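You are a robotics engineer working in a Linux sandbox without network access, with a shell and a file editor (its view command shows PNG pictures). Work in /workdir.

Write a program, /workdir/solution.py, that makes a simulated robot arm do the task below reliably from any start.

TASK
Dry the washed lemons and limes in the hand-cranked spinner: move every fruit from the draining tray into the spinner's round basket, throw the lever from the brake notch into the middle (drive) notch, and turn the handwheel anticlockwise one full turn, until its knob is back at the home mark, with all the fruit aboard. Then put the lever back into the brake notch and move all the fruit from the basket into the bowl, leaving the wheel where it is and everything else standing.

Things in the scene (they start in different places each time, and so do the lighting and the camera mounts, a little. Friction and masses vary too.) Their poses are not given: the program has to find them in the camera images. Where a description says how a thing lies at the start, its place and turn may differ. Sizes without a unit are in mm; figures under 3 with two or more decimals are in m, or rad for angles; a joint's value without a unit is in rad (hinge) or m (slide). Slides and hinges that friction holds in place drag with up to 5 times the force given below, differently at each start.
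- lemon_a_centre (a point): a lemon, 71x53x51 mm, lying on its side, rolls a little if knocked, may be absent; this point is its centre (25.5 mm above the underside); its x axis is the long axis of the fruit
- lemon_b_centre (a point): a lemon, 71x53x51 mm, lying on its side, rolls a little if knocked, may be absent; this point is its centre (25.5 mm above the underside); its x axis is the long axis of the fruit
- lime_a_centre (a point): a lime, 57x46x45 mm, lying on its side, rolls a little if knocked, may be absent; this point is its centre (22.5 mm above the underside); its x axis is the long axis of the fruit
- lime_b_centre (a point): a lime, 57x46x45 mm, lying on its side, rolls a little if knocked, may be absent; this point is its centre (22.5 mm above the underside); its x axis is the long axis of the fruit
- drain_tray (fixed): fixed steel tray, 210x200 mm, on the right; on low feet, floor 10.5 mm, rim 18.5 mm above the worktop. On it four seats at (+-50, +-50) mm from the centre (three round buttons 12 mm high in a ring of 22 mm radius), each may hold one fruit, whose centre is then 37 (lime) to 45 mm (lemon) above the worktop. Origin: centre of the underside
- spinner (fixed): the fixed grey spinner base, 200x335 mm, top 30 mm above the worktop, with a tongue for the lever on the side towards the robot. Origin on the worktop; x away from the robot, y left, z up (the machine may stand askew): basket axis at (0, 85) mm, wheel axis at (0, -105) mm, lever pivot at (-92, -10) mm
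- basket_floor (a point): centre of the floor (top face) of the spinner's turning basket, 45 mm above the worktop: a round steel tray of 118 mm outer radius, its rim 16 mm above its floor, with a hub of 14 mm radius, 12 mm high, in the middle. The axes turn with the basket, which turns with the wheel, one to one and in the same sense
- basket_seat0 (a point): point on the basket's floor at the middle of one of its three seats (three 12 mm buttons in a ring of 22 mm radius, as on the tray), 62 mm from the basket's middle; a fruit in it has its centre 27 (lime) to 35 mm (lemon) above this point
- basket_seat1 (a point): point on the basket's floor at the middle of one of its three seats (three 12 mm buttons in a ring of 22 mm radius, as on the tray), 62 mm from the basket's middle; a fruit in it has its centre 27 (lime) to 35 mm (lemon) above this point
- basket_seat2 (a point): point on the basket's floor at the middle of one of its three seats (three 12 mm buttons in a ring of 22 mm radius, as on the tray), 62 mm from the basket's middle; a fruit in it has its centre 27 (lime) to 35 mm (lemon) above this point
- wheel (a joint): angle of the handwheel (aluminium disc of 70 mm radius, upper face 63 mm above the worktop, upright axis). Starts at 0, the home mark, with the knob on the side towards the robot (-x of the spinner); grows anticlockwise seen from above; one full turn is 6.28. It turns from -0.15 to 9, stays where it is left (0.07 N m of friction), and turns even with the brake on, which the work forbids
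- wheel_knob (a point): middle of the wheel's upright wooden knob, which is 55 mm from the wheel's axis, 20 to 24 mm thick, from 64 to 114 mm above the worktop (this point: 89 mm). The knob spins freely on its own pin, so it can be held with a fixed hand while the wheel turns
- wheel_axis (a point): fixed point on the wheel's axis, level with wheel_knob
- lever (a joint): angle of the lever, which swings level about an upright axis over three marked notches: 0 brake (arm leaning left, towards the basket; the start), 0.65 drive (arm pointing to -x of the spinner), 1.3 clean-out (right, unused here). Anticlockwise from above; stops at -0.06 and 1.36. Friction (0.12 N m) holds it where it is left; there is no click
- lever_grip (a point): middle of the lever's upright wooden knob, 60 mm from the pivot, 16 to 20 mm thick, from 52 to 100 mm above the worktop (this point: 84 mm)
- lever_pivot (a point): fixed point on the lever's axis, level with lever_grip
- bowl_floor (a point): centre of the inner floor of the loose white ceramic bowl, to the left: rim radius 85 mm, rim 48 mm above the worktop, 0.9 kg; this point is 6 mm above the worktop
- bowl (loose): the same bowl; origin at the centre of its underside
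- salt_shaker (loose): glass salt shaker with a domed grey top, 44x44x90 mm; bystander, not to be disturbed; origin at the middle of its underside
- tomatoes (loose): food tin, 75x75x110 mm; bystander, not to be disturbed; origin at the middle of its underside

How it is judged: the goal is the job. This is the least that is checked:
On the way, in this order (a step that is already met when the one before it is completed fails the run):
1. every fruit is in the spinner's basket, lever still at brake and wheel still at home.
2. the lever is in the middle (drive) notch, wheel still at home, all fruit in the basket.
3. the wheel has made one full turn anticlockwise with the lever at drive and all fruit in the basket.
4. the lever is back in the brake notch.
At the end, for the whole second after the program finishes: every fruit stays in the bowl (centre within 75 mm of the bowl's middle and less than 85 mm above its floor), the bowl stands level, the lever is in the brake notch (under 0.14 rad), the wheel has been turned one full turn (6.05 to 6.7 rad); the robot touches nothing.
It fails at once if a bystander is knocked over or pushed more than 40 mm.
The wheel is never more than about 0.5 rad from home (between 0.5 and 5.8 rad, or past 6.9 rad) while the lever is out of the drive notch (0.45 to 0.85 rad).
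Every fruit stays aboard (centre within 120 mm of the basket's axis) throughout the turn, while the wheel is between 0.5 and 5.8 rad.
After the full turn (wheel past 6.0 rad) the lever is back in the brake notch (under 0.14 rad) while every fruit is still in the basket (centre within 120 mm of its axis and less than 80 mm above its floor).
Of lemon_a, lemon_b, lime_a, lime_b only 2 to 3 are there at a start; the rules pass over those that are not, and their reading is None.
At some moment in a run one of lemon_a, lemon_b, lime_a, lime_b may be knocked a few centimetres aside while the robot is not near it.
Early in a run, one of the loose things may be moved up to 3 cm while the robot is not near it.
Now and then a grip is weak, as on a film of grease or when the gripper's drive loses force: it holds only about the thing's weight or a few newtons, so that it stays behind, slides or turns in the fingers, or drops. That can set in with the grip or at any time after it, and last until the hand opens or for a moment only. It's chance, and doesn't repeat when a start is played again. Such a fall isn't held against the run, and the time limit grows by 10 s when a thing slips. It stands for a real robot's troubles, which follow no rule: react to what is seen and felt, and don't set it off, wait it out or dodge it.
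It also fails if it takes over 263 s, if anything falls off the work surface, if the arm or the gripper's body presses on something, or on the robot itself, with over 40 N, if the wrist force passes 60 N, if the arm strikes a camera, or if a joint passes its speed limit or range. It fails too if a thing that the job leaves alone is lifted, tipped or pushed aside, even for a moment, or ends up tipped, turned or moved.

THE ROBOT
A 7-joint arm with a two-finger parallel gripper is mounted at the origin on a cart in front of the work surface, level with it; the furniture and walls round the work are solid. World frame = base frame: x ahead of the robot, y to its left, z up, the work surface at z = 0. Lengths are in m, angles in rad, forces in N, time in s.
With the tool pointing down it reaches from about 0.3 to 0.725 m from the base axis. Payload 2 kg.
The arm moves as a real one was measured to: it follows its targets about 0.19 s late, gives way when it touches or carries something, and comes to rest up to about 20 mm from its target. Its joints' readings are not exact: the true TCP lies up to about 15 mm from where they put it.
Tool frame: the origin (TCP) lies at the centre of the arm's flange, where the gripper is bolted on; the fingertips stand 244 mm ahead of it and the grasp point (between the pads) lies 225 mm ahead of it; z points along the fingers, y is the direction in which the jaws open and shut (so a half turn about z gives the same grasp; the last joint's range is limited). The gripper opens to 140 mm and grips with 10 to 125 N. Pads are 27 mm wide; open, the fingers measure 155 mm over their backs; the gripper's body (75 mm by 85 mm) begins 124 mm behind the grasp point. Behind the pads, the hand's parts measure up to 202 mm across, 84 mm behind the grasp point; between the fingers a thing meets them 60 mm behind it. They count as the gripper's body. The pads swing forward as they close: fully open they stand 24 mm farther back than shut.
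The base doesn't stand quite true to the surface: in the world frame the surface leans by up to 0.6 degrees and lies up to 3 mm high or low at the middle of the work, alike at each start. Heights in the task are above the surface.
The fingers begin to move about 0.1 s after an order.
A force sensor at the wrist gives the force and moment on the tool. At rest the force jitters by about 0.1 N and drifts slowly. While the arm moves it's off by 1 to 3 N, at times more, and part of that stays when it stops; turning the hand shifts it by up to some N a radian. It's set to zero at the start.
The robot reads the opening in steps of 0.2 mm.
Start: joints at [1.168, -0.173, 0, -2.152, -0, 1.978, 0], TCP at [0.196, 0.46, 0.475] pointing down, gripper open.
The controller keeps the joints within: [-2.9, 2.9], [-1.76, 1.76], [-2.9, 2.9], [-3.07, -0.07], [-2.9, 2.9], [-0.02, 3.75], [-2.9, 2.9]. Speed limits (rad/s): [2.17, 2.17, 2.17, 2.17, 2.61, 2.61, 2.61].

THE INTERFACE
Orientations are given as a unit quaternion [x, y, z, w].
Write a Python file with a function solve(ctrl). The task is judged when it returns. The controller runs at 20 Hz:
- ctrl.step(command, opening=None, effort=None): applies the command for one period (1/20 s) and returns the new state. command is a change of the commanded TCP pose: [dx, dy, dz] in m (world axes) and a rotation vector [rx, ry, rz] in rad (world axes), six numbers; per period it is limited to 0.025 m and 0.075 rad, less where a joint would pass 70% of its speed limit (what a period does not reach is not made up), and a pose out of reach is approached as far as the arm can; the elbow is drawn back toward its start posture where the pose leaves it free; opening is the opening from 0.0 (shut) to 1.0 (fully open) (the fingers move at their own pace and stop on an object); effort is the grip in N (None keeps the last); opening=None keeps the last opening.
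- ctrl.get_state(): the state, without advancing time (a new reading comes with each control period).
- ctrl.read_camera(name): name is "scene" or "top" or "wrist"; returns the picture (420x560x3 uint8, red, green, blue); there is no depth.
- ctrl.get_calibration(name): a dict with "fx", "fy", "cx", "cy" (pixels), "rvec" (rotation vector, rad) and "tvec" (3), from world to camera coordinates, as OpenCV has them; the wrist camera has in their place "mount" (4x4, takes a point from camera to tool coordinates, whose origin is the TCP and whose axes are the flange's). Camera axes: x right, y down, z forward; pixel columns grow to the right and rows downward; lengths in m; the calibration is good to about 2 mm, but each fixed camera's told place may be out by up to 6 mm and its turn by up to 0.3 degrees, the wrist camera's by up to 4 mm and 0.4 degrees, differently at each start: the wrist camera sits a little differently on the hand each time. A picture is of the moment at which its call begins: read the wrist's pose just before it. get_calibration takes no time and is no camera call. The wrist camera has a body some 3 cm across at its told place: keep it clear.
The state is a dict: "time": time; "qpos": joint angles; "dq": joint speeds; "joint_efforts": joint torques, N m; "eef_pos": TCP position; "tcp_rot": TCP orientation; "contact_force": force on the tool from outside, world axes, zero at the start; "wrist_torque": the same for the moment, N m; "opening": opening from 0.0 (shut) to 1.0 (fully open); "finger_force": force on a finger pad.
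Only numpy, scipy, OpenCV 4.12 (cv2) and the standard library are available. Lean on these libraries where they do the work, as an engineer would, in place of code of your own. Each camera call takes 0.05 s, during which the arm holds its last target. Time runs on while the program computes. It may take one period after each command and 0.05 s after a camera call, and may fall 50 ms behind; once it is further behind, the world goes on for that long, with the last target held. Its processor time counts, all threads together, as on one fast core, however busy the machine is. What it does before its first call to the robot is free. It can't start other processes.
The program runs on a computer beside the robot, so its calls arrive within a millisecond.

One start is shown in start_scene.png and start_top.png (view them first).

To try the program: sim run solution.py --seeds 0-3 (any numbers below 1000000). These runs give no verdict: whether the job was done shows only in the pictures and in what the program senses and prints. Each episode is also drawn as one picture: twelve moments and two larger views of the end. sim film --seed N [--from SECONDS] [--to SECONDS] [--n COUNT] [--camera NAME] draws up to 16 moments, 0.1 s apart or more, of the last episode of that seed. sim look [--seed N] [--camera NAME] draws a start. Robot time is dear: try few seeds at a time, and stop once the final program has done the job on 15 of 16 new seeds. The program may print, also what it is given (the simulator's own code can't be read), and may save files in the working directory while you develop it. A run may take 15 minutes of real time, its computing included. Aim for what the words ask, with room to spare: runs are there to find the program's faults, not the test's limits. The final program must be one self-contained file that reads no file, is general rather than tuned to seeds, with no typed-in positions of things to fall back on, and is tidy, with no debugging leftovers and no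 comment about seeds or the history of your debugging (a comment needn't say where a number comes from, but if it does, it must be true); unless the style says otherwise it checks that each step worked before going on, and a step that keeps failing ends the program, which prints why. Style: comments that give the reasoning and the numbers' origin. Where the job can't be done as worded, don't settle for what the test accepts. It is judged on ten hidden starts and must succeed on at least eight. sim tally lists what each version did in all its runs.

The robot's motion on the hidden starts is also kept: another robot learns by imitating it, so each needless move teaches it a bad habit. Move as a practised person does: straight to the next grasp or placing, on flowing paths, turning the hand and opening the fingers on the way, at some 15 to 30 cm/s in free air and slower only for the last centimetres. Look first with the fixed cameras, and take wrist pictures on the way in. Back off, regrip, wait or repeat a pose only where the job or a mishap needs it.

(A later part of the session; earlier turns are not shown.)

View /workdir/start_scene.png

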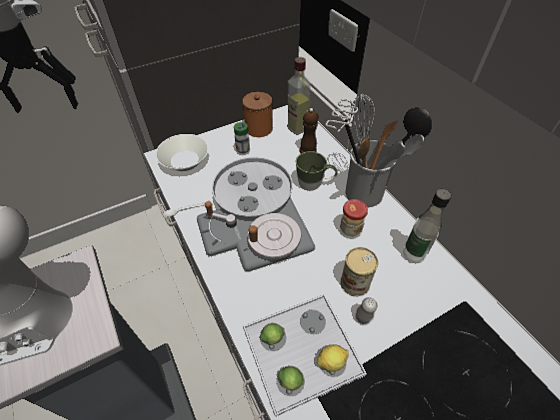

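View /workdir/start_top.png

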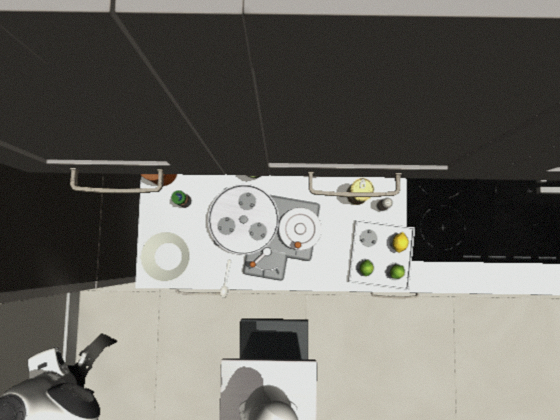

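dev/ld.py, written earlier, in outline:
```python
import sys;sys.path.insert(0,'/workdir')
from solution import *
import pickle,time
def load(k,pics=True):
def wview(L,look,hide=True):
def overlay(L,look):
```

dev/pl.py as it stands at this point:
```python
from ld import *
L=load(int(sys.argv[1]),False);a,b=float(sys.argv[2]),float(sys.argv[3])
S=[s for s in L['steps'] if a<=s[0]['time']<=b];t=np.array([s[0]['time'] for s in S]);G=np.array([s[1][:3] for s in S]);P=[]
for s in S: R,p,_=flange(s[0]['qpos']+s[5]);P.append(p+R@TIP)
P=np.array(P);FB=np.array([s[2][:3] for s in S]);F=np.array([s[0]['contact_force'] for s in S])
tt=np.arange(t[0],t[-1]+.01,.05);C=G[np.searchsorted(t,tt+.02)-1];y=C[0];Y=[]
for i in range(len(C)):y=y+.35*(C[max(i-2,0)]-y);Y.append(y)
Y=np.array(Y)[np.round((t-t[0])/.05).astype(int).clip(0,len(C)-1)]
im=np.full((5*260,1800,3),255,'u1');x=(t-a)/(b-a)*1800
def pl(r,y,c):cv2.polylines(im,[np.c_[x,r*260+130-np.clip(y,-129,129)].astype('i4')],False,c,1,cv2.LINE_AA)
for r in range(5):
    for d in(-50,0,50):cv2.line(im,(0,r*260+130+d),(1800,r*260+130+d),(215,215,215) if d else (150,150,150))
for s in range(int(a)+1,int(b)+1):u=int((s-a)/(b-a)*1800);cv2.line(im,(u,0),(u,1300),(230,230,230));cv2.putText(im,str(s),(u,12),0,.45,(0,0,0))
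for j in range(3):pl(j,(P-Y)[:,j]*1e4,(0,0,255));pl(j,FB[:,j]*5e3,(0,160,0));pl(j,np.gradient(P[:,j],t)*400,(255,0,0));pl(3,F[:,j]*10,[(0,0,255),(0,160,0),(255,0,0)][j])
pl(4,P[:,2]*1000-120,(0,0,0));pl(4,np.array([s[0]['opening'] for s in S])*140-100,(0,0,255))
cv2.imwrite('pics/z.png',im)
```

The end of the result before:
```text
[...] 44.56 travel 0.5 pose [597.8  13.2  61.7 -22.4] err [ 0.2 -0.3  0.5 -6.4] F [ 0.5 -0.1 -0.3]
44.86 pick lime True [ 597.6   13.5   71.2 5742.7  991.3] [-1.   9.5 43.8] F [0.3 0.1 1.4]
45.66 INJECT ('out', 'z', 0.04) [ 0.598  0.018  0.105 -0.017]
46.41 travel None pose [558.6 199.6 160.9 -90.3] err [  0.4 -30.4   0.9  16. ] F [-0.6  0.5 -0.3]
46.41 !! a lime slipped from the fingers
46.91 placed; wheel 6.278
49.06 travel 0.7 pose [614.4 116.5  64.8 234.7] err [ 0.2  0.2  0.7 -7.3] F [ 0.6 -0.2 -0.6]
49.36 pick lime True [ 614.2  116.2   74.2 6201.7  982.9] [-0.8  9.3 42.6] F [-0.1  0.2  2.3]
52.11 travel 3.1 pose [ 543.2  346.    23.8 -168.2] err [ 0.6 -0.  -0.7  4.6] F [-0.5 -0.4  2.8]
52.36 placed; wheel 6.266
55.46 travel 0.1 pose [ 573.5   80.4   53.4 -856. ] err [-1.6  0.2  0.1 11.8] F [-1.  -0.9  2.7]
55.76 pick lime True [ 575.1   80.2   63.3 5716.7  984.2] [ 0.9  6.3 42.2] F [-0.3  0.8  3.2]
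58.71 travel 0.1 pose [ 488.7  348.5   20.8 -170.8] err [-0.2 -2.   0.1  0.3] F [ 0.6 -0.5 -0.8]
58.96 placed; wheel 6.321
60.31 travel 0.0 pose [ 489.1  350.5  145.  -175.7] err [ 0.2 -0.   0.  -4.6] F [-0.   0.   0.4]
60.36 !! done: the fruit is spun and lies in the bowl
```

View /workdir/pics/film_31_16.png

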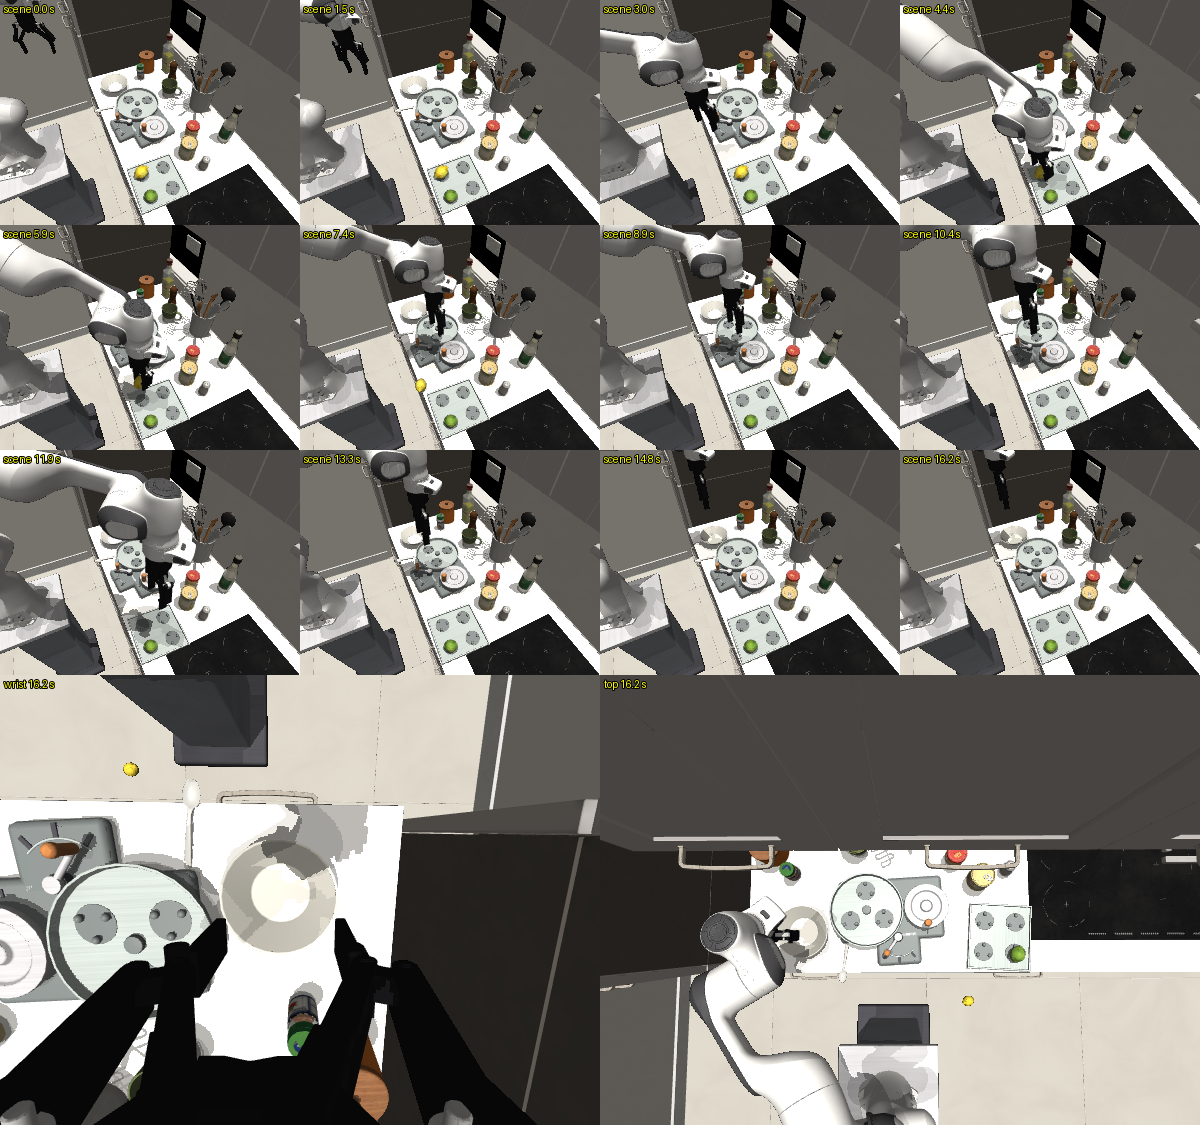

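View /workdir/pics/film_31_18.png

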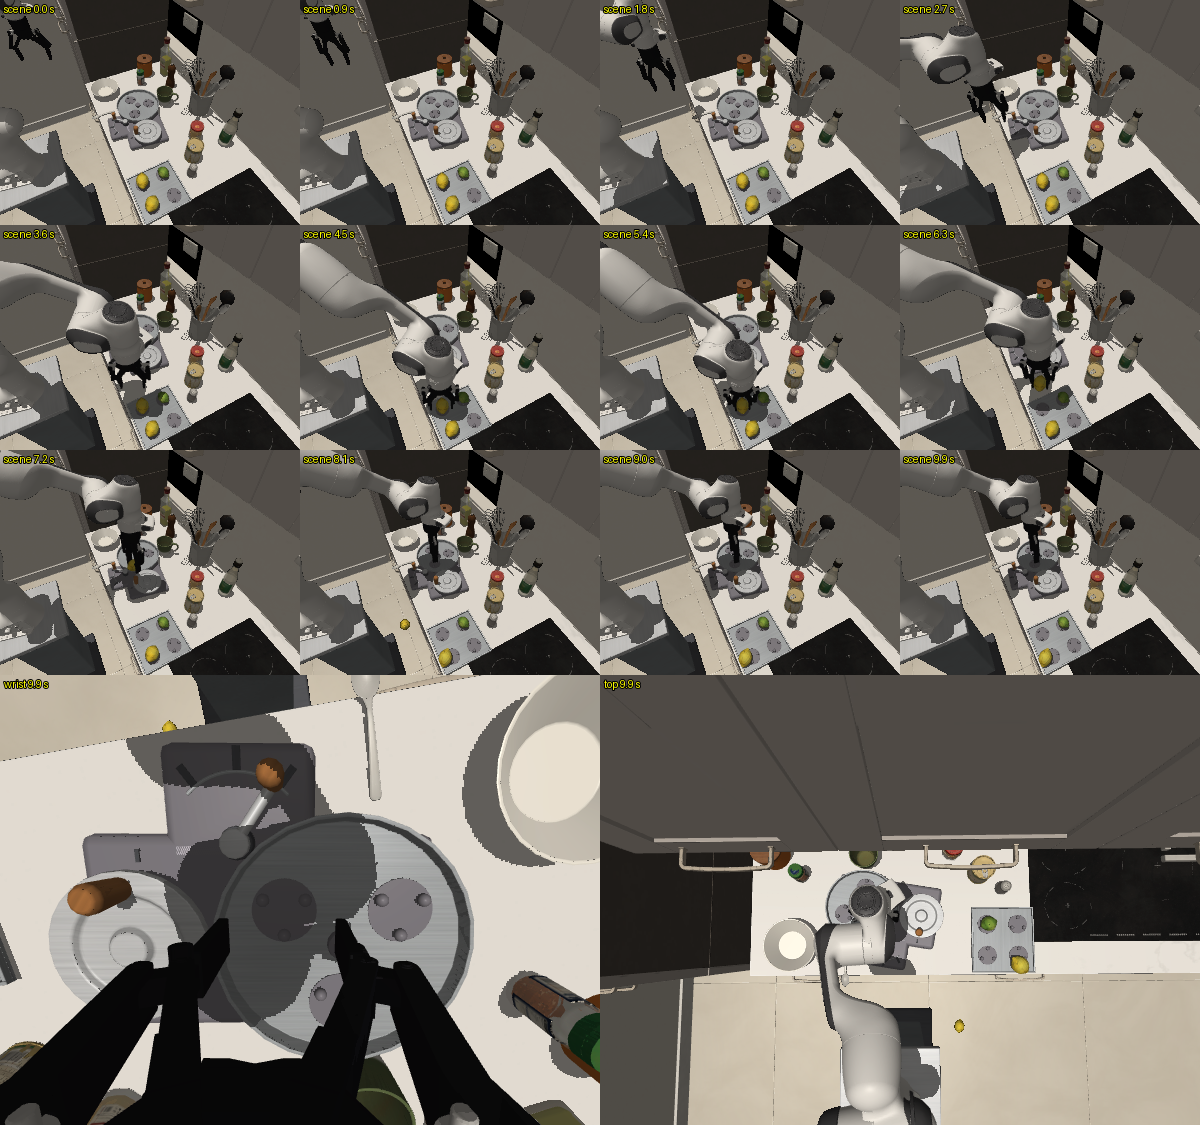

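```bash
cd /workdir && export OMP_NUM_THREADS=1 OPENBLAS_NUM_THREADS=1 && cat > dev/q.py <<'E'
from ld import *
L=load(2)
for s in L['steps']:
    if 4.9<s[0]['time']<5.7 or 38.4<s[0]['time']<39.4: print('%.2f gap %.1f ff %s'%(s[0]['time'],s[0]['opening']*140,s[0]['finger_force']))
ims=[overlay(L,min(L['looks'],key=lambda l:abs(l['t']-t))) for t in (3.3,3.8,4.3,9.5,10.2,10.9,25.0)]
L=load(0)
for n,st,im in L['pics']:
    if n!='wrist' and st['time']>8:
        c=L['cal'][n];R=cv2.Rodrigues(c['rvec'])[0].T;v=View(im,c,R,-R@c['tvec']);im=im[:,:,::-1].copy()
        cv2.circle(im,tuple(v.project(np.array([.759,.0798,.055])).astype(int).tolist()),16,(0,0,255));ims.append(im)
sheet(ims)
E
python3 dev/q.py; cp pics/z.png pics/z2.png; python3 dev/pl.py 2 0 9
```

View /workdir/pics/z2.png

View /workdir/pics/z.png

```text
4.92 gap 73.9 ff 0.0
4.97 gap 73.9 ff 0.0
5.03 gap 73.9 ff 0.0
5.08 gap 63.8 ff 0.4016815032809973
5.12 gap 51.8 ff 2.0440567983314395
5.17 gap 44.0 ff 29.677127706818283
5.22 gap 44.0 ff 29.614899437874556
5.33 gap 44.0 ff 29.757958143018186
5.38 gap 42.6 ff 32.90319761959836
5.42 gap 42.6 ff 32.509084120974876
5.47 gap 42.6 ff 32.54529628349701
5.58 gap 42.6 ff 32.473849593952764
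5.62 gap 42.6 ff 32.47359348228201
5.67 gap 42.6 ff 32.472623056091834
38.42 gap 46.1 ff 0.0
38.48 gap 46.1 ff 0.0
38.58 gap 46.1 ff 0.0
38.62 gap 46.1 ff 0.0
38.67 gap 36.0 ff 0.0
38.73 gap 23.7 ff 0.0
38.77 gap 16.9 ff 49.68083674713853
38.83 gap 16.9 ff 49.825001424128516
38.88 gap 16.9 ff 49.86437386774924
38.92 gap 16.9 ff 49.88297641677491
38.98 gap 16.9 ff 49.89726985240141
39.02 gap 16.9 ff 49.901993283774004
39.08 gap 16.9 ff 49.90622762595649
39.12 gap 16.9 ff 49.93191097828458
39.17 gap 16.9 ff 49.91742253412667
39.23 gap 16.9 ff 49.671358731399664
39.27 gap 16.9 ff 49.78640857742903
39.33 gap 16.9 ff 49.91856940963771
39.38 gap 16.9 ff 49.79646542580667
```

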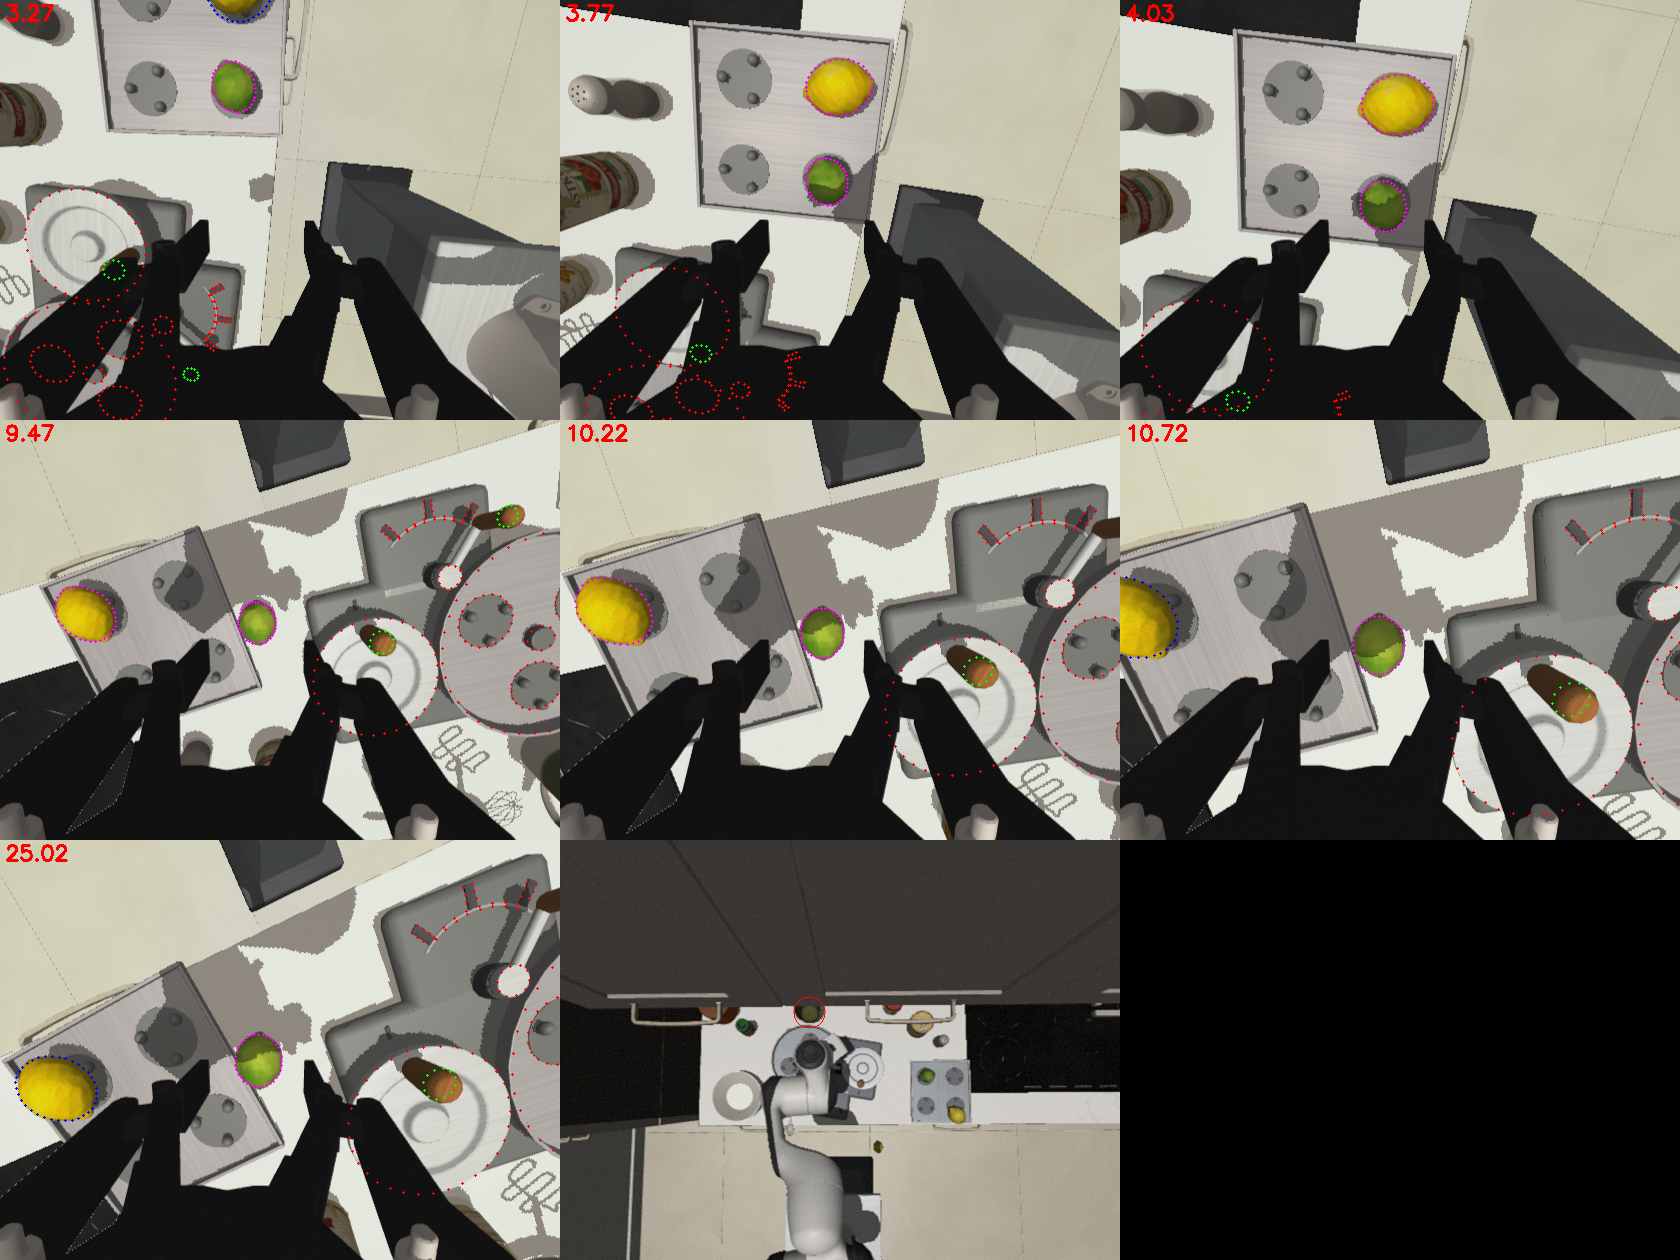

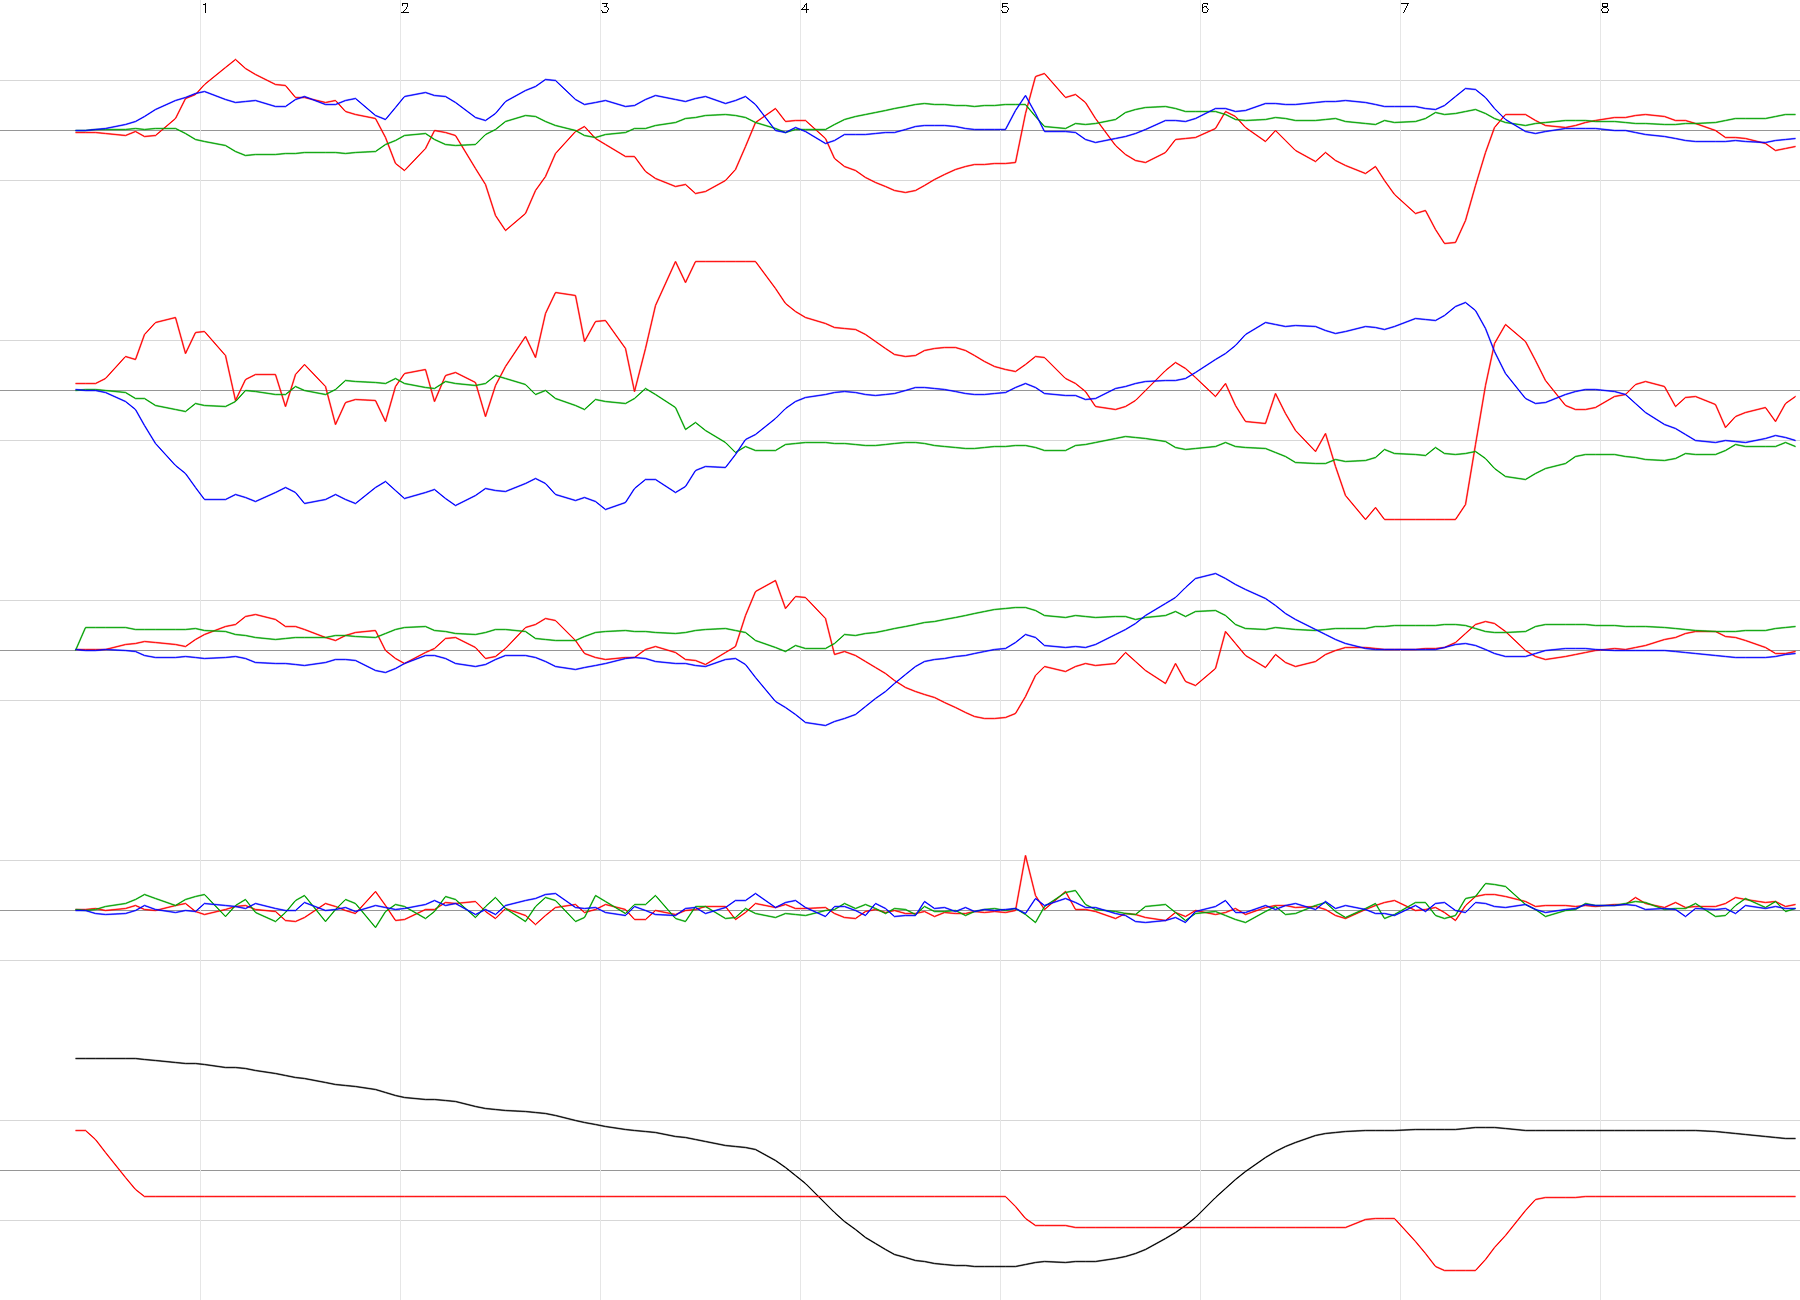

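```bash
cd /workdir && export OMP_NUM_THREADS=1 OPENBLAS_NUM_THREADS=1 && cat > dev/q.py <<'E'
from ld import *
np.set_printoptions(precision=2)
lim=np.array([2.17]*4+[2.61]*3)*.05
for k in (2,):
  L=load(k,False);S=L['steps'];pos=S[0][0]['eef_pos']*1;rot=Rotation.from_quat(S[0][0]['tcp_rot'])
  for s in S:
    st=s[0];c=s[4];pos=pos+c[:3];rot=Rotation.from_rotvec(c[3:])*rot
    if st['time']>5.2:break
    J=flange(st['qpos'])[2];a=np.linalg.pinv(J)@c/lim;b=np.linalg.solve(np.delete(J,2,1),c)/np.delete(lim,2)
    print('%.2f'%st['time'],'|c| %.1f'%(np.linalg.norm(c[:3])*1e3),'pinv %.2f j%d'%(abs(a).max(),abs(a).argmax()),'fix3 %.2f j%d'%(abs(b).max(),abs(b).argmax()),st['qpos'],(pos-st['eef_pos'])*1e3,(rot*Rotation.from_quat(st['tcp_rot']).inv()).as_rotvec()*100)
E
python3 dev/q.py
```

```text
0.38 |c| 3.7 pinv 0.13 j3 fix3 0.13 j2 [ 1.17 -0.17 -0.   -2.15  0.    1.98 -0.  ] [-0.49 -3.63  0.07] [ 0.58 -0.2   0.51]
0.42 |c| 6.5 pinv 0.15 j1 fix3 0.15 j1 [ 1.17 -0.17  0.   -2.15  0.    1.98 -0.  ] [-0.08 -8.04  4.86] [ 1.   -0.29  1.57]
0.47 |c| 3.4 pinv 0.08 j3 fix3 0.08 j2 [ 1.17 -0.17 -0.   -2.15  0.    1.98  0.  ] [  1.71 -10.9    4.39] [ 1.3  -0.52  1.72]
0.53 |c| 4.7 pinv 0.13 j3 fix3 0.13 j2 [ 1.17 -0.17 -0.   -2.15  0.    1.98 -0.  ] [  3.6  -15.05   3.66] [ 1.67 -0.92  2.04]
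0.62 |c| 14.6 pinv 0.36 j3 fix3 0.36 j2 [ 1.17 -0.17 -0.   -2.16  0.    1.98 -0.  ] [  6.89 -27.39   2.07] [ 1.37 -1.6   3.04]
0.68 |c| 11.0 pinv 0.28 j3 fix3 0.28 j2 [ 1.17 -0.18 -0.01 -2.16 -0.    1.98 -0.01] [  8.8  -36.22   0.86] [ 1.31 -1.84  3.65]
0.72 |c| 11.1 pinv 0.28 j3 fix3 0.28 j2 [ 1.17 -0.18 -0.01 -2.17 -0.    1.98 -0.02] [ 10.27 -43.85   0.02] [ 1.39 -1.95  4.04]
0.78 |c| 13.8 pinv 0.34 j3 fix3 0.34 j2 [ 1.17 -0.19 -0.02 -2.18 -0.    1.98 -0.03] [ 11.64 -51.95  -0.54] [ 1.61 -2.01  4.35]
0.88 |c| 24.5 pinv 0.57 j3 fix3 0.57 j2 [ 1.16 -0.23 -0.04 -2.22 -0.01  1.98 -0.06] [ 11.05 -59.29  -0.81] [ 2.11 -2.11  4.77]
0.93 |c| 17.9 pinv 0.42 j3 fix3 0.42 j2 [ 1.15 -0.25 -0.05 -2.24 -0.01  1.98 -0.08] [ 10.84 -67.17  -1.78] [ 2.2  -2.22  5.58]
0.97 |c| 12.2 pinv 0.28 j3 fix3 0.28 j2 [ 1.15 -0.27 -0.06 -2.26 -0.02  1.98 -0.1 ] [  9.39 -68.29  -2.5 ] [ 2.36 -2.22  5.78]
1.02 |c| 14.4 pinv 0.32 j3 fix3 0.32 j2 [ 1.14 -0.29 -0.07 -2.29 -0.02  1.98 -0.13] [  7.87 -69.47  -3.29] [ 2.56 -2.19  5.79]
1.12 |c| 24.5 pinv 0.49 j3 fix3 0.49 j2 [ 1.12 -0.36 -0.1  -2.35 -0.04  1.98 -0.19] [  4.18 -64.14  -4.  ] [ 2.65 -2.32  5.73]
1.18 |c| 16.7 pinv 0.35 j3 fix3 0.35 j2 [ 1.11 -0.39 -0.11 -2.38 -0.04  1.98 -0.21] [  3.76 -66.55  -5.82] [ 2.45 -2.51  6.38]
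1.23 |c| 11.8 pinv 0.22 j3 fix3 0.22 j2 [ 1.1  -0.42 -0.12 -2.41 -0.05  1.98 -0.24] [  3.69 -64.51  -6.71] [ 2.33 -2.46  6.39]
1.27 |c| 14.5 pinv 0.26 j1 fix3 0.26 j5 [ 1.09 -0.45 -0.13 -2.44 -0.06  1.98 -0.27] [  4.16 -64.33  -7.27] [ 2.22 -2.29  6.24]
1.38 |c| 24.5 pinv 0.43 j1 fix3 0.46 j0 [ 1.06 -0.51 -0.16 -2.5  -0.09  1.98 -0.32] [  3.59 -59.15  -6.14] [ 1.6  -1.99  5.86]
1.43 |c| 18.9 pinv 0.32 j1 fix3 0.37 j0 [ 1.05 -0.54 -0.18 -2.52 -0.1   1.98 -0.35] [  5.46 -64.46  -6.05] [ 0.71 -1.68  6.45]
1.48 |c| 13.0 pinv 0.21 j1 fix3 0.27 j5 [ 1.03 -0.56 -0.19 -2.54 -0.11  1.98 -0.38] [  5.86 -64.57  -5.14] [-0.09 -0.99  6.37]
1.52 |c| 14.9 pinv 0.25 j1 fix3 0.32 j0 [ 1.02 -0.59 -0.2  -2.57 -0.12  1.98 -0.41] [  6.14 -65.34  -4.67] [-0.1  -0.68  6.12]
1.62 |c| 24.5 pinv 0.40 j6 fix3 0.57 j0 [ 0.98 -0.64 -0.24 -2.61 -0.15  1.97 -0.47] [  4.24 -59.4   -3.33] [ 0.3  -0.95  5.71]
1.68 |c| 17.2 pinv 0.29 j6 fix3 0.42 j0 [ 0.96 -0.66 -0.25 -2.62 -0.17  1.96 -0.5 ] [  5.46 -62.4   -3.8 ] [ 0.15 -1.16  6.34]
1.73 |c| 12.1 pinv 0.22 j6 fix3 0.30 j0 [ 0.94 -0.68 -0.27 -2.64 -0.18  1.96 -0.54] [  5.66 -60.84  -4.1 ] [ 0.22 -1.14  6.28]
1.77 |c| 14.3 pinv 0.25 j6 fix3 0.37 j0 [ 0.92 -0.7  -0.28 -2.65 -0.2   1.95 -0.57] [  5.86 -60.5   -4.57] [ 0.39 -1.07  6.06]
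1.88 |c| 24.5 pinv 0.44 j6 fix3 0.67 j0 [ 0.88 -0.74 -0.32 -2.68 -0.23  1.94 -0.65] [  4.53 -55.01  -4.48] [ 0.15 -1.15  5.69]
1.93 |c| 19.2 pinv 0.33 j6 fix3 0.53 j0 [ 0.86 -0.76 -0.34 -2.69 -0.24  1.94 -0.68] [  8.3  -60.09  -2.7 ] [-0.11 -1.74  6.03]
1.98 |c| 13.8 pinv 0.25 j6 fix3 0.39 j0 [ 0.84 -0.78 -0.35 -2.7  -0.26  1.93 -0.72] [ 10.4  -60.48  -0.95] [-0.09 -1.95  5.74]
2.02 |c| 15.7 pinv 0.28 j6 fix3 0.45 j0 [ 0.81 -0.79 -0.37 -2.71 -0.28  1.93 -0.76] [ 11.63 -61.6   -0.02] [-0.   -1.9   5.38]
2.12 |c| 24.5 pinv 0.46 j6 fix3 0.72 j0 [ 0.76 -0.81 -0.41 -2.71 -0.31  1.93 -0.84] [  8.99 -55.41  -0.57] [-0.45 -1.46  5.05]
2.17 |c| 18.8 pinv 0.33 j6 fix3 0.56 j0 [ 0.74 -0.81 -0.43 -2.71 -0.32  1.93 -0.88] [  8.27 -60.11  -2.58] [-0.92 -1.4   5.58]
2.23 |c| 12.4 pinv 0.23 j6 fix3 0.37 j0 [ 0.72 -0.82 -0.45 -2.71 -0.34  1.93 -0.92] [  7.39 -58.95  -3.62] [-0.99 -1.17  5.45]
2.27 |c| 14.5 pinv 0.27 j6 fix3 0.43 j0 [ 0.69 -0.82 -0.47 -2.71 -0.36  1.93 -0.96] [  7.53 -58.58  -3.89] [-0.89 -1.02  5.23]
2.38 |c| 24.5 pinv 0.47 j6 fix3 0.75 j5 [ 0.64 -0.83 -0.51 -2.71 -0.39  1.93 -1.05] [  9.88 -51.96  -0.77] [-1.04 -1.34  4.96]
2.42 |c| 19.3 pinv 0.35 j6 fix3 0.58 j5 [ 0.62 -0.83 -0.53 -2.71 -0.4   1.93 -1.08] [ 17.44 -55.84   0.54] [-1.72 -1.47  5.48]
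2.48 |c| 13.7 pinv 0.26 j2 fix3 0.41 j5 [ 0.6  -0.83 -0.54 -2.71 -0.41  1.93 -1.12] [ 23.62 -54.6   -0.71] [-2.32 -1.24  5.3 ]
2.52 |c| 15.8 pinv 0.31 j2 fix3 0.49 j5 [ 0.58 -0.82 -0.56 -2.7  -0.42  1.93 -1.16] [ 28.7  -55.16  -2.76] [-2.72 -1.14  4.98]
2.62 |c| 24.5 pinv 0.49 j2 fix3 0.80 j5 [ 0.55 -0.81 -0.61 -2.68 -0.44  1.95 -1.25] [ 29.03 -50.71  -5.2 ] [-3.26 -1.18  4.63]
2.67 |c| 21.7 pinv 0.41 j2 fix3 0.67 j5 [ 0.53 -0.79 -0.63 -2.67 -0.45  1.96 -1.28] [ 29.68 -59.37  -7.99] [-3.77 -1.04  5.26]
2.73 |c| 13.3 pinv 0.26 j6 fix3 0.42 j5 [ 0.52 -0.77 -0.65 -2.66 -0.45  1.97 -1.32] [ 27.8  -60.63  -8.62] [-4.07 -0.55  5.23]
2.77 |c| 15.5 pinv 0.30 j6 fix3 0.49 j5 [ 0.51 -0.75 -0.68 -2.64 -0.46  1.99 -1.36] [ 25.37 -62.71  -8.54] [-4.3   0.01  5.01]
2.88 |c| 24.5 pinv 0.48 j2 fix3 0.80 j5 [ 0.49 -0.7  -0.73 -2.61 -0.46  2.02 -1.46] [ 21.36 -57.25  -5.9 ] [-4.6   0.34  4.71]
2.92 |c| 19.5 pinv 0.39 j6 fix3 0.63 j5 [ 0.48 -0.67 -0.75 -2.59 -0.46  2.03 -1.5 ] [ 21.65 -62.71  -4.78] [-4.71  0.32  5.5 ]
2.98 |c| 11.5 pinv 0.25 j6 fix3 0.41 j5 [ 0.47 -0.65 -0.77 -2.57 -0.46  2.05 -1.54] [ 22.5  -60.44  -3.53] [-4.55  0.38  5.67]
3.02 |c| 13.9 pinv 0.31 j2 fix3 0.49 j5 [ 0.47 -0.62 -0.8  -2.55 -0.46  2.06 -1.58] [ 23.97 -59.23  -2.82] [-4.31  0.55  5.56]
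3.12 |c| 24.5 pinv 0.57 j2 fix3 0.87 j5 [ 0.46 -0.57 -0.85 -2.51 -0.46  2.08 -1.68] [ 24.98 -52.94  -2.17] [-3.68  0.77  5.06]
3.17 |c| 20.4 pinv 0.53 j2 fix3 0.79 j5 [ 0.46 -0.54 -0.87 -2.49 -0.45  2.09 -1.72] [ 29.63 -59.09  -3.27] [-2.6   0.79  5.75]
3.23 |c| 13.3 pinv 0.39 j2 fix3 0.56 j5 [ 0.46 -0.51 -0.89 -2.47 -0.44  2.1  -1.76] [ 31.88 -59.17  -3.74] [-1.6   0.83  5.63]
3.27 |c| 16.0 pinv 0.41 j2 fix3 0.61 j5 [ 0.46 -0.48 -0.92 -2.44 -0.41  2.12 -1.82] [ 33.46 -60.79  -4.06] [-2.72  1.08  5.67]
3.38 |c| 23.7 pinv 0.68 j2 fix3 0.98 j5 [ 0.47 -0.4  -0.99 -2.38 -0.32  2.14 -1.95] [ 32.74 -53.35  -2.63] [-5.6   1.56  5.31]
3.42 |c| 18.7 pinv 0.55 j2 fix3 0.79 j1 [ 0.48 -0.35 -1.02 -2.36 -0.29  2.15 -2.01] [ 33.93 -57.46  -3.1 ] [-6.21  1.57  5.71]
3.48 |c| 7.4 pinv 0.26 j2 fix3 0.38 j1 [ 0.5  -0.31 -1.06 -2.33 -0.25  2.16 -2.07] [ 32.89 -52.01  -3.4 ] [-6.93  1.63  5.72]
3.52 |c| 8.8 pinv 0.32 j2 fix3 0.48 j1 [ 0.51 -0.26 -1.1  -2.3  -0.19  2.16 -2.13] [ 31.6  -48.05  -4.07] [-8.17  1.93  5.53]
3.62 |c| 13.7 pinv 0.62 j1 fix3 0.80 j1 [ 0.53 -0.16 -1.15 -2.25 -0.07  2.18 -2.26] [ 27.89 -36.78  -9.54] [-8.94  2.6   4.83]
3.67 |c| 8.4 pinv 0.25 j1 fix3 0.29 j1 [ 0.53 -0.1  -1.17 -2.23 -0.03  2.18 -2.31] [ 23.57 -31.82 -16.65] [-8.22  2.51  4.43]
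3.73 |c| 9.7 pinv 0.18 j5 fix3 0.18 j4 [ 0.52 -0.06 -1.17 -2.21  0.02  2.18 -2.36] [ 18.15 -25.06 -24.92] [-7.55  2.63  4.03]
3.77 |c| 9.4 pinv 0.24 j1 fix3 0.24 j1 [ 0.51 -0.01 -1.17 -2.2   0.07  2.19 -2.4 ] [ 13.25 -21.68 -31.85] [-6.91  2.78  3.44]
3.88 |c| 18.5 pinv 0.45 j1 fix3 0.47 j3 [ 0.48  0.07 -1.15 -2.19  0.13  2.22 -2.46] [  6.11 -18.06 -39.7 ] [-4.77  2.01  2.46]
3.92 |c| 9.8 pinv 0.19 j4 fix3 0.21 j3 [ 0.46  0.1  -1.14 -2.19  0.15  2.23 -2.47] [  3.62 -16.34 -42.64] [-3.89  1.03  2.28]
3.98 |c| 7.7 pinv 0.22 j4 fix3 0.24 j3 [ 0.44  0.12 -1.12 -2.19  0.17  2.24 -2.49] [  3.12 -15.21 -42.86] [-3.3   0.6   2.23]
4.03 |c| 9.2 pinv 0.23 j4 fix3 0.27 j3 [ 0.42  0.15 -1.09 -2.2   0.2   2.26 -2.51] [  2.15 -15.   -43.34] [-2.86  0.35  2.1 ]
4.12 |c| 15.3 pinv 0.38 j4 fix3 0.47 j3 [ 0.37  0.19 -1.04 -2.21  0.24  2.3  -2.54] [  1.8  -15.33 -39.23] [-2.24 -0.42  1.93]
4.17 |c| 5.3 pinv 0.16 j4 fix3 0.20 j3 [ 0.35  0.21 -1.01 -2.22  0.25  2.32 -2.55] [  3.25 -15.6  -35.29] [-1.94 -1.1   1.95]
4.22 |c| 3.6 pinv 0.11 j1 fix3 0.14 j3 [ 0.32  0.23 -0.99 -2.22  0.27  2.33 -2.56] [  4.6  -15.65 -30.05] [-1.85 -1.29  2.  ]
4.28 |c| 4.2 pinv 0.11 j4 fix3 0.15 j3 [ 0.3   0.25 -0.96 -2.23  0.29  2.35 -2.58] [  5.13 -15.76 -25.83] [-1.79 -1.43  1.95]
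4.33 |c| 2.8 pinv 0.07 j4 fix3 0.10 j3 [ 0.28  0.26 -0.94 -2.23  0.3   2.36 -2.58] [  5.3  -15.71 -21.  ] [-1.64 -1.76  1.91]
4.38 |c| 1.7 pinv 0.05 j4 fix3 0.07 j3 [ 0.25  0.28 -0.91 -2.23  0.31  2.37 -2.59] [  5.36 -15.37 -16.1 ] [-1.45 -2.13  1.89]
4.42 |c| 0.9 pinv 0.02 j4 fix3 0.03 j3 [ 0.23  0.29 -0.89 -2.23  0.31  2.38 -2.59] [  5.29 -14.94 -11.28] [-1.24 -2.47  1.87]
4.47 |c| 0.5 pinv 0.01 j2 fix3 0.01 j3 [ 0.21  0.3  -0.87 -2.23  0.32  2.39 -2.59] [  5.27 -14.55  -6.73] [-1.06 -2.79  1.85]
4.53 |c| 0.6 pinv 0.01 j3 fix3 0.01 j2 [ 0.2   0.3  -0.85 -2.23  0.32  2.4  -2.59] [  5.36 -14.31  -2.79] [-0.96 -3.02  1.8 ]
4.58 |c| 0.6 pinv 0.01 j3 fix3 0.01 j2 [ 0.18  0.3  -0.83 -2.23  0.32  2.41 -2.59] [  5.39 -14.3    0.18] [-1.   -3.06  1.75]
4.62 |c| 0.4 pinv 0.01 j3 fix3 0.01 j2 [ 0.17  0.3  -0.82 -2.23  0.32  2.41 -2.59] [  5.25 -14.53   2.16] [-1.16 -2.96  1.72]
4.67 |c| 0.5 pinv 0.01 j3 fix3 0.01 j0 [ 0.15  0.3  -0.81 -2.23  0.32  2.41 -2.59] [  5.   -14.75   3.65] [-1.28 -2.81  1.73]
4.72 |c| 0.4 pinv 0.01 j1 fix3 0.01 j1 [ 0.14  0.3  -0.79 -2.23  0.32  2.41 -2.59] [  4.75 -14.72   5.05] [-1.41 -2.68  1.75]
4.78 |c| 0.5 pinv 0.01 j1 fix3 0.01 j1 [ 0.13  0.3  -0.78 -2.23  0.32  2.42 -2.59] [  4.46 -14.54   6.37] [-1.55 -2.55  1.77]
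4.83 |c| 0.5 pinv 0.01 j1 fix3 0.01 j1 [ 0.11  0.3  -0.77 -2.23  0.31  2.42 -2.59] [  4.13 -14.16   7.54] [-1.62 -2.52  1.67]
4.88 |c| 0.5 pinv 0.01 j1 fix3 0.01 j1 [ 0.1   0.3  -0.76 -2.23  0.31  2.42 -2.59] [  3.9  -13.52   8.52] [-1.64 -2.55  1.45]
4.92 |c| 0.5 pinv 0.01 j1 fix3 0.01 j1 [ 0.09  0.3  -0.74 -2.23  0.3   2.42 -2.59] [  3.82 -12.76   9.24] [-1.64 -2.59  1.18]
4.97 |c| 0.4 pinv 0.01 j1 fix3 0.01 j1 [ 0.08  0.3  -0.73 -2.22  0.3   2.42 -2.59] [  3.85 -12.01   9.66] [-1.65 -2.62  0.87]
5.03 |c| 0.3 pinv 0.01 j1 fix3 0.01 j1 [ 0.06  0.3  -0.72 -2.22  0.29  2.42 -2.59] [  3.95 -11.38   9.81] [-1.69 -2.62  0.53]
5.08 |c| 0.2 pinv 0.00 j1 fix3 0.00 j1 [ 0.05  0.3  -0.71 -2.22  0.29  2.42 -2.59] [  4.07 -10.92   9.69] [-1.74 -2.59  0.19]
5.12 |c| 0.1 pinv 0.00 j5 fix3 0.00 j4 [ 0.04  0.29 -0.69 -2.22  0.29  2.43 -2.59] [  1.77 -11.77   8.  ] [-1.64 -1.58 -0.17]
5.17 |c| 2.6 pinv 0.06 j3 fix3 0.06 j2 [ 0.03  0.29 -0.68 -2.22  0.28  2.43 -2.59] [ -3.21 -13.46   5.16] [-1.43 -1.09 -0.68]
```

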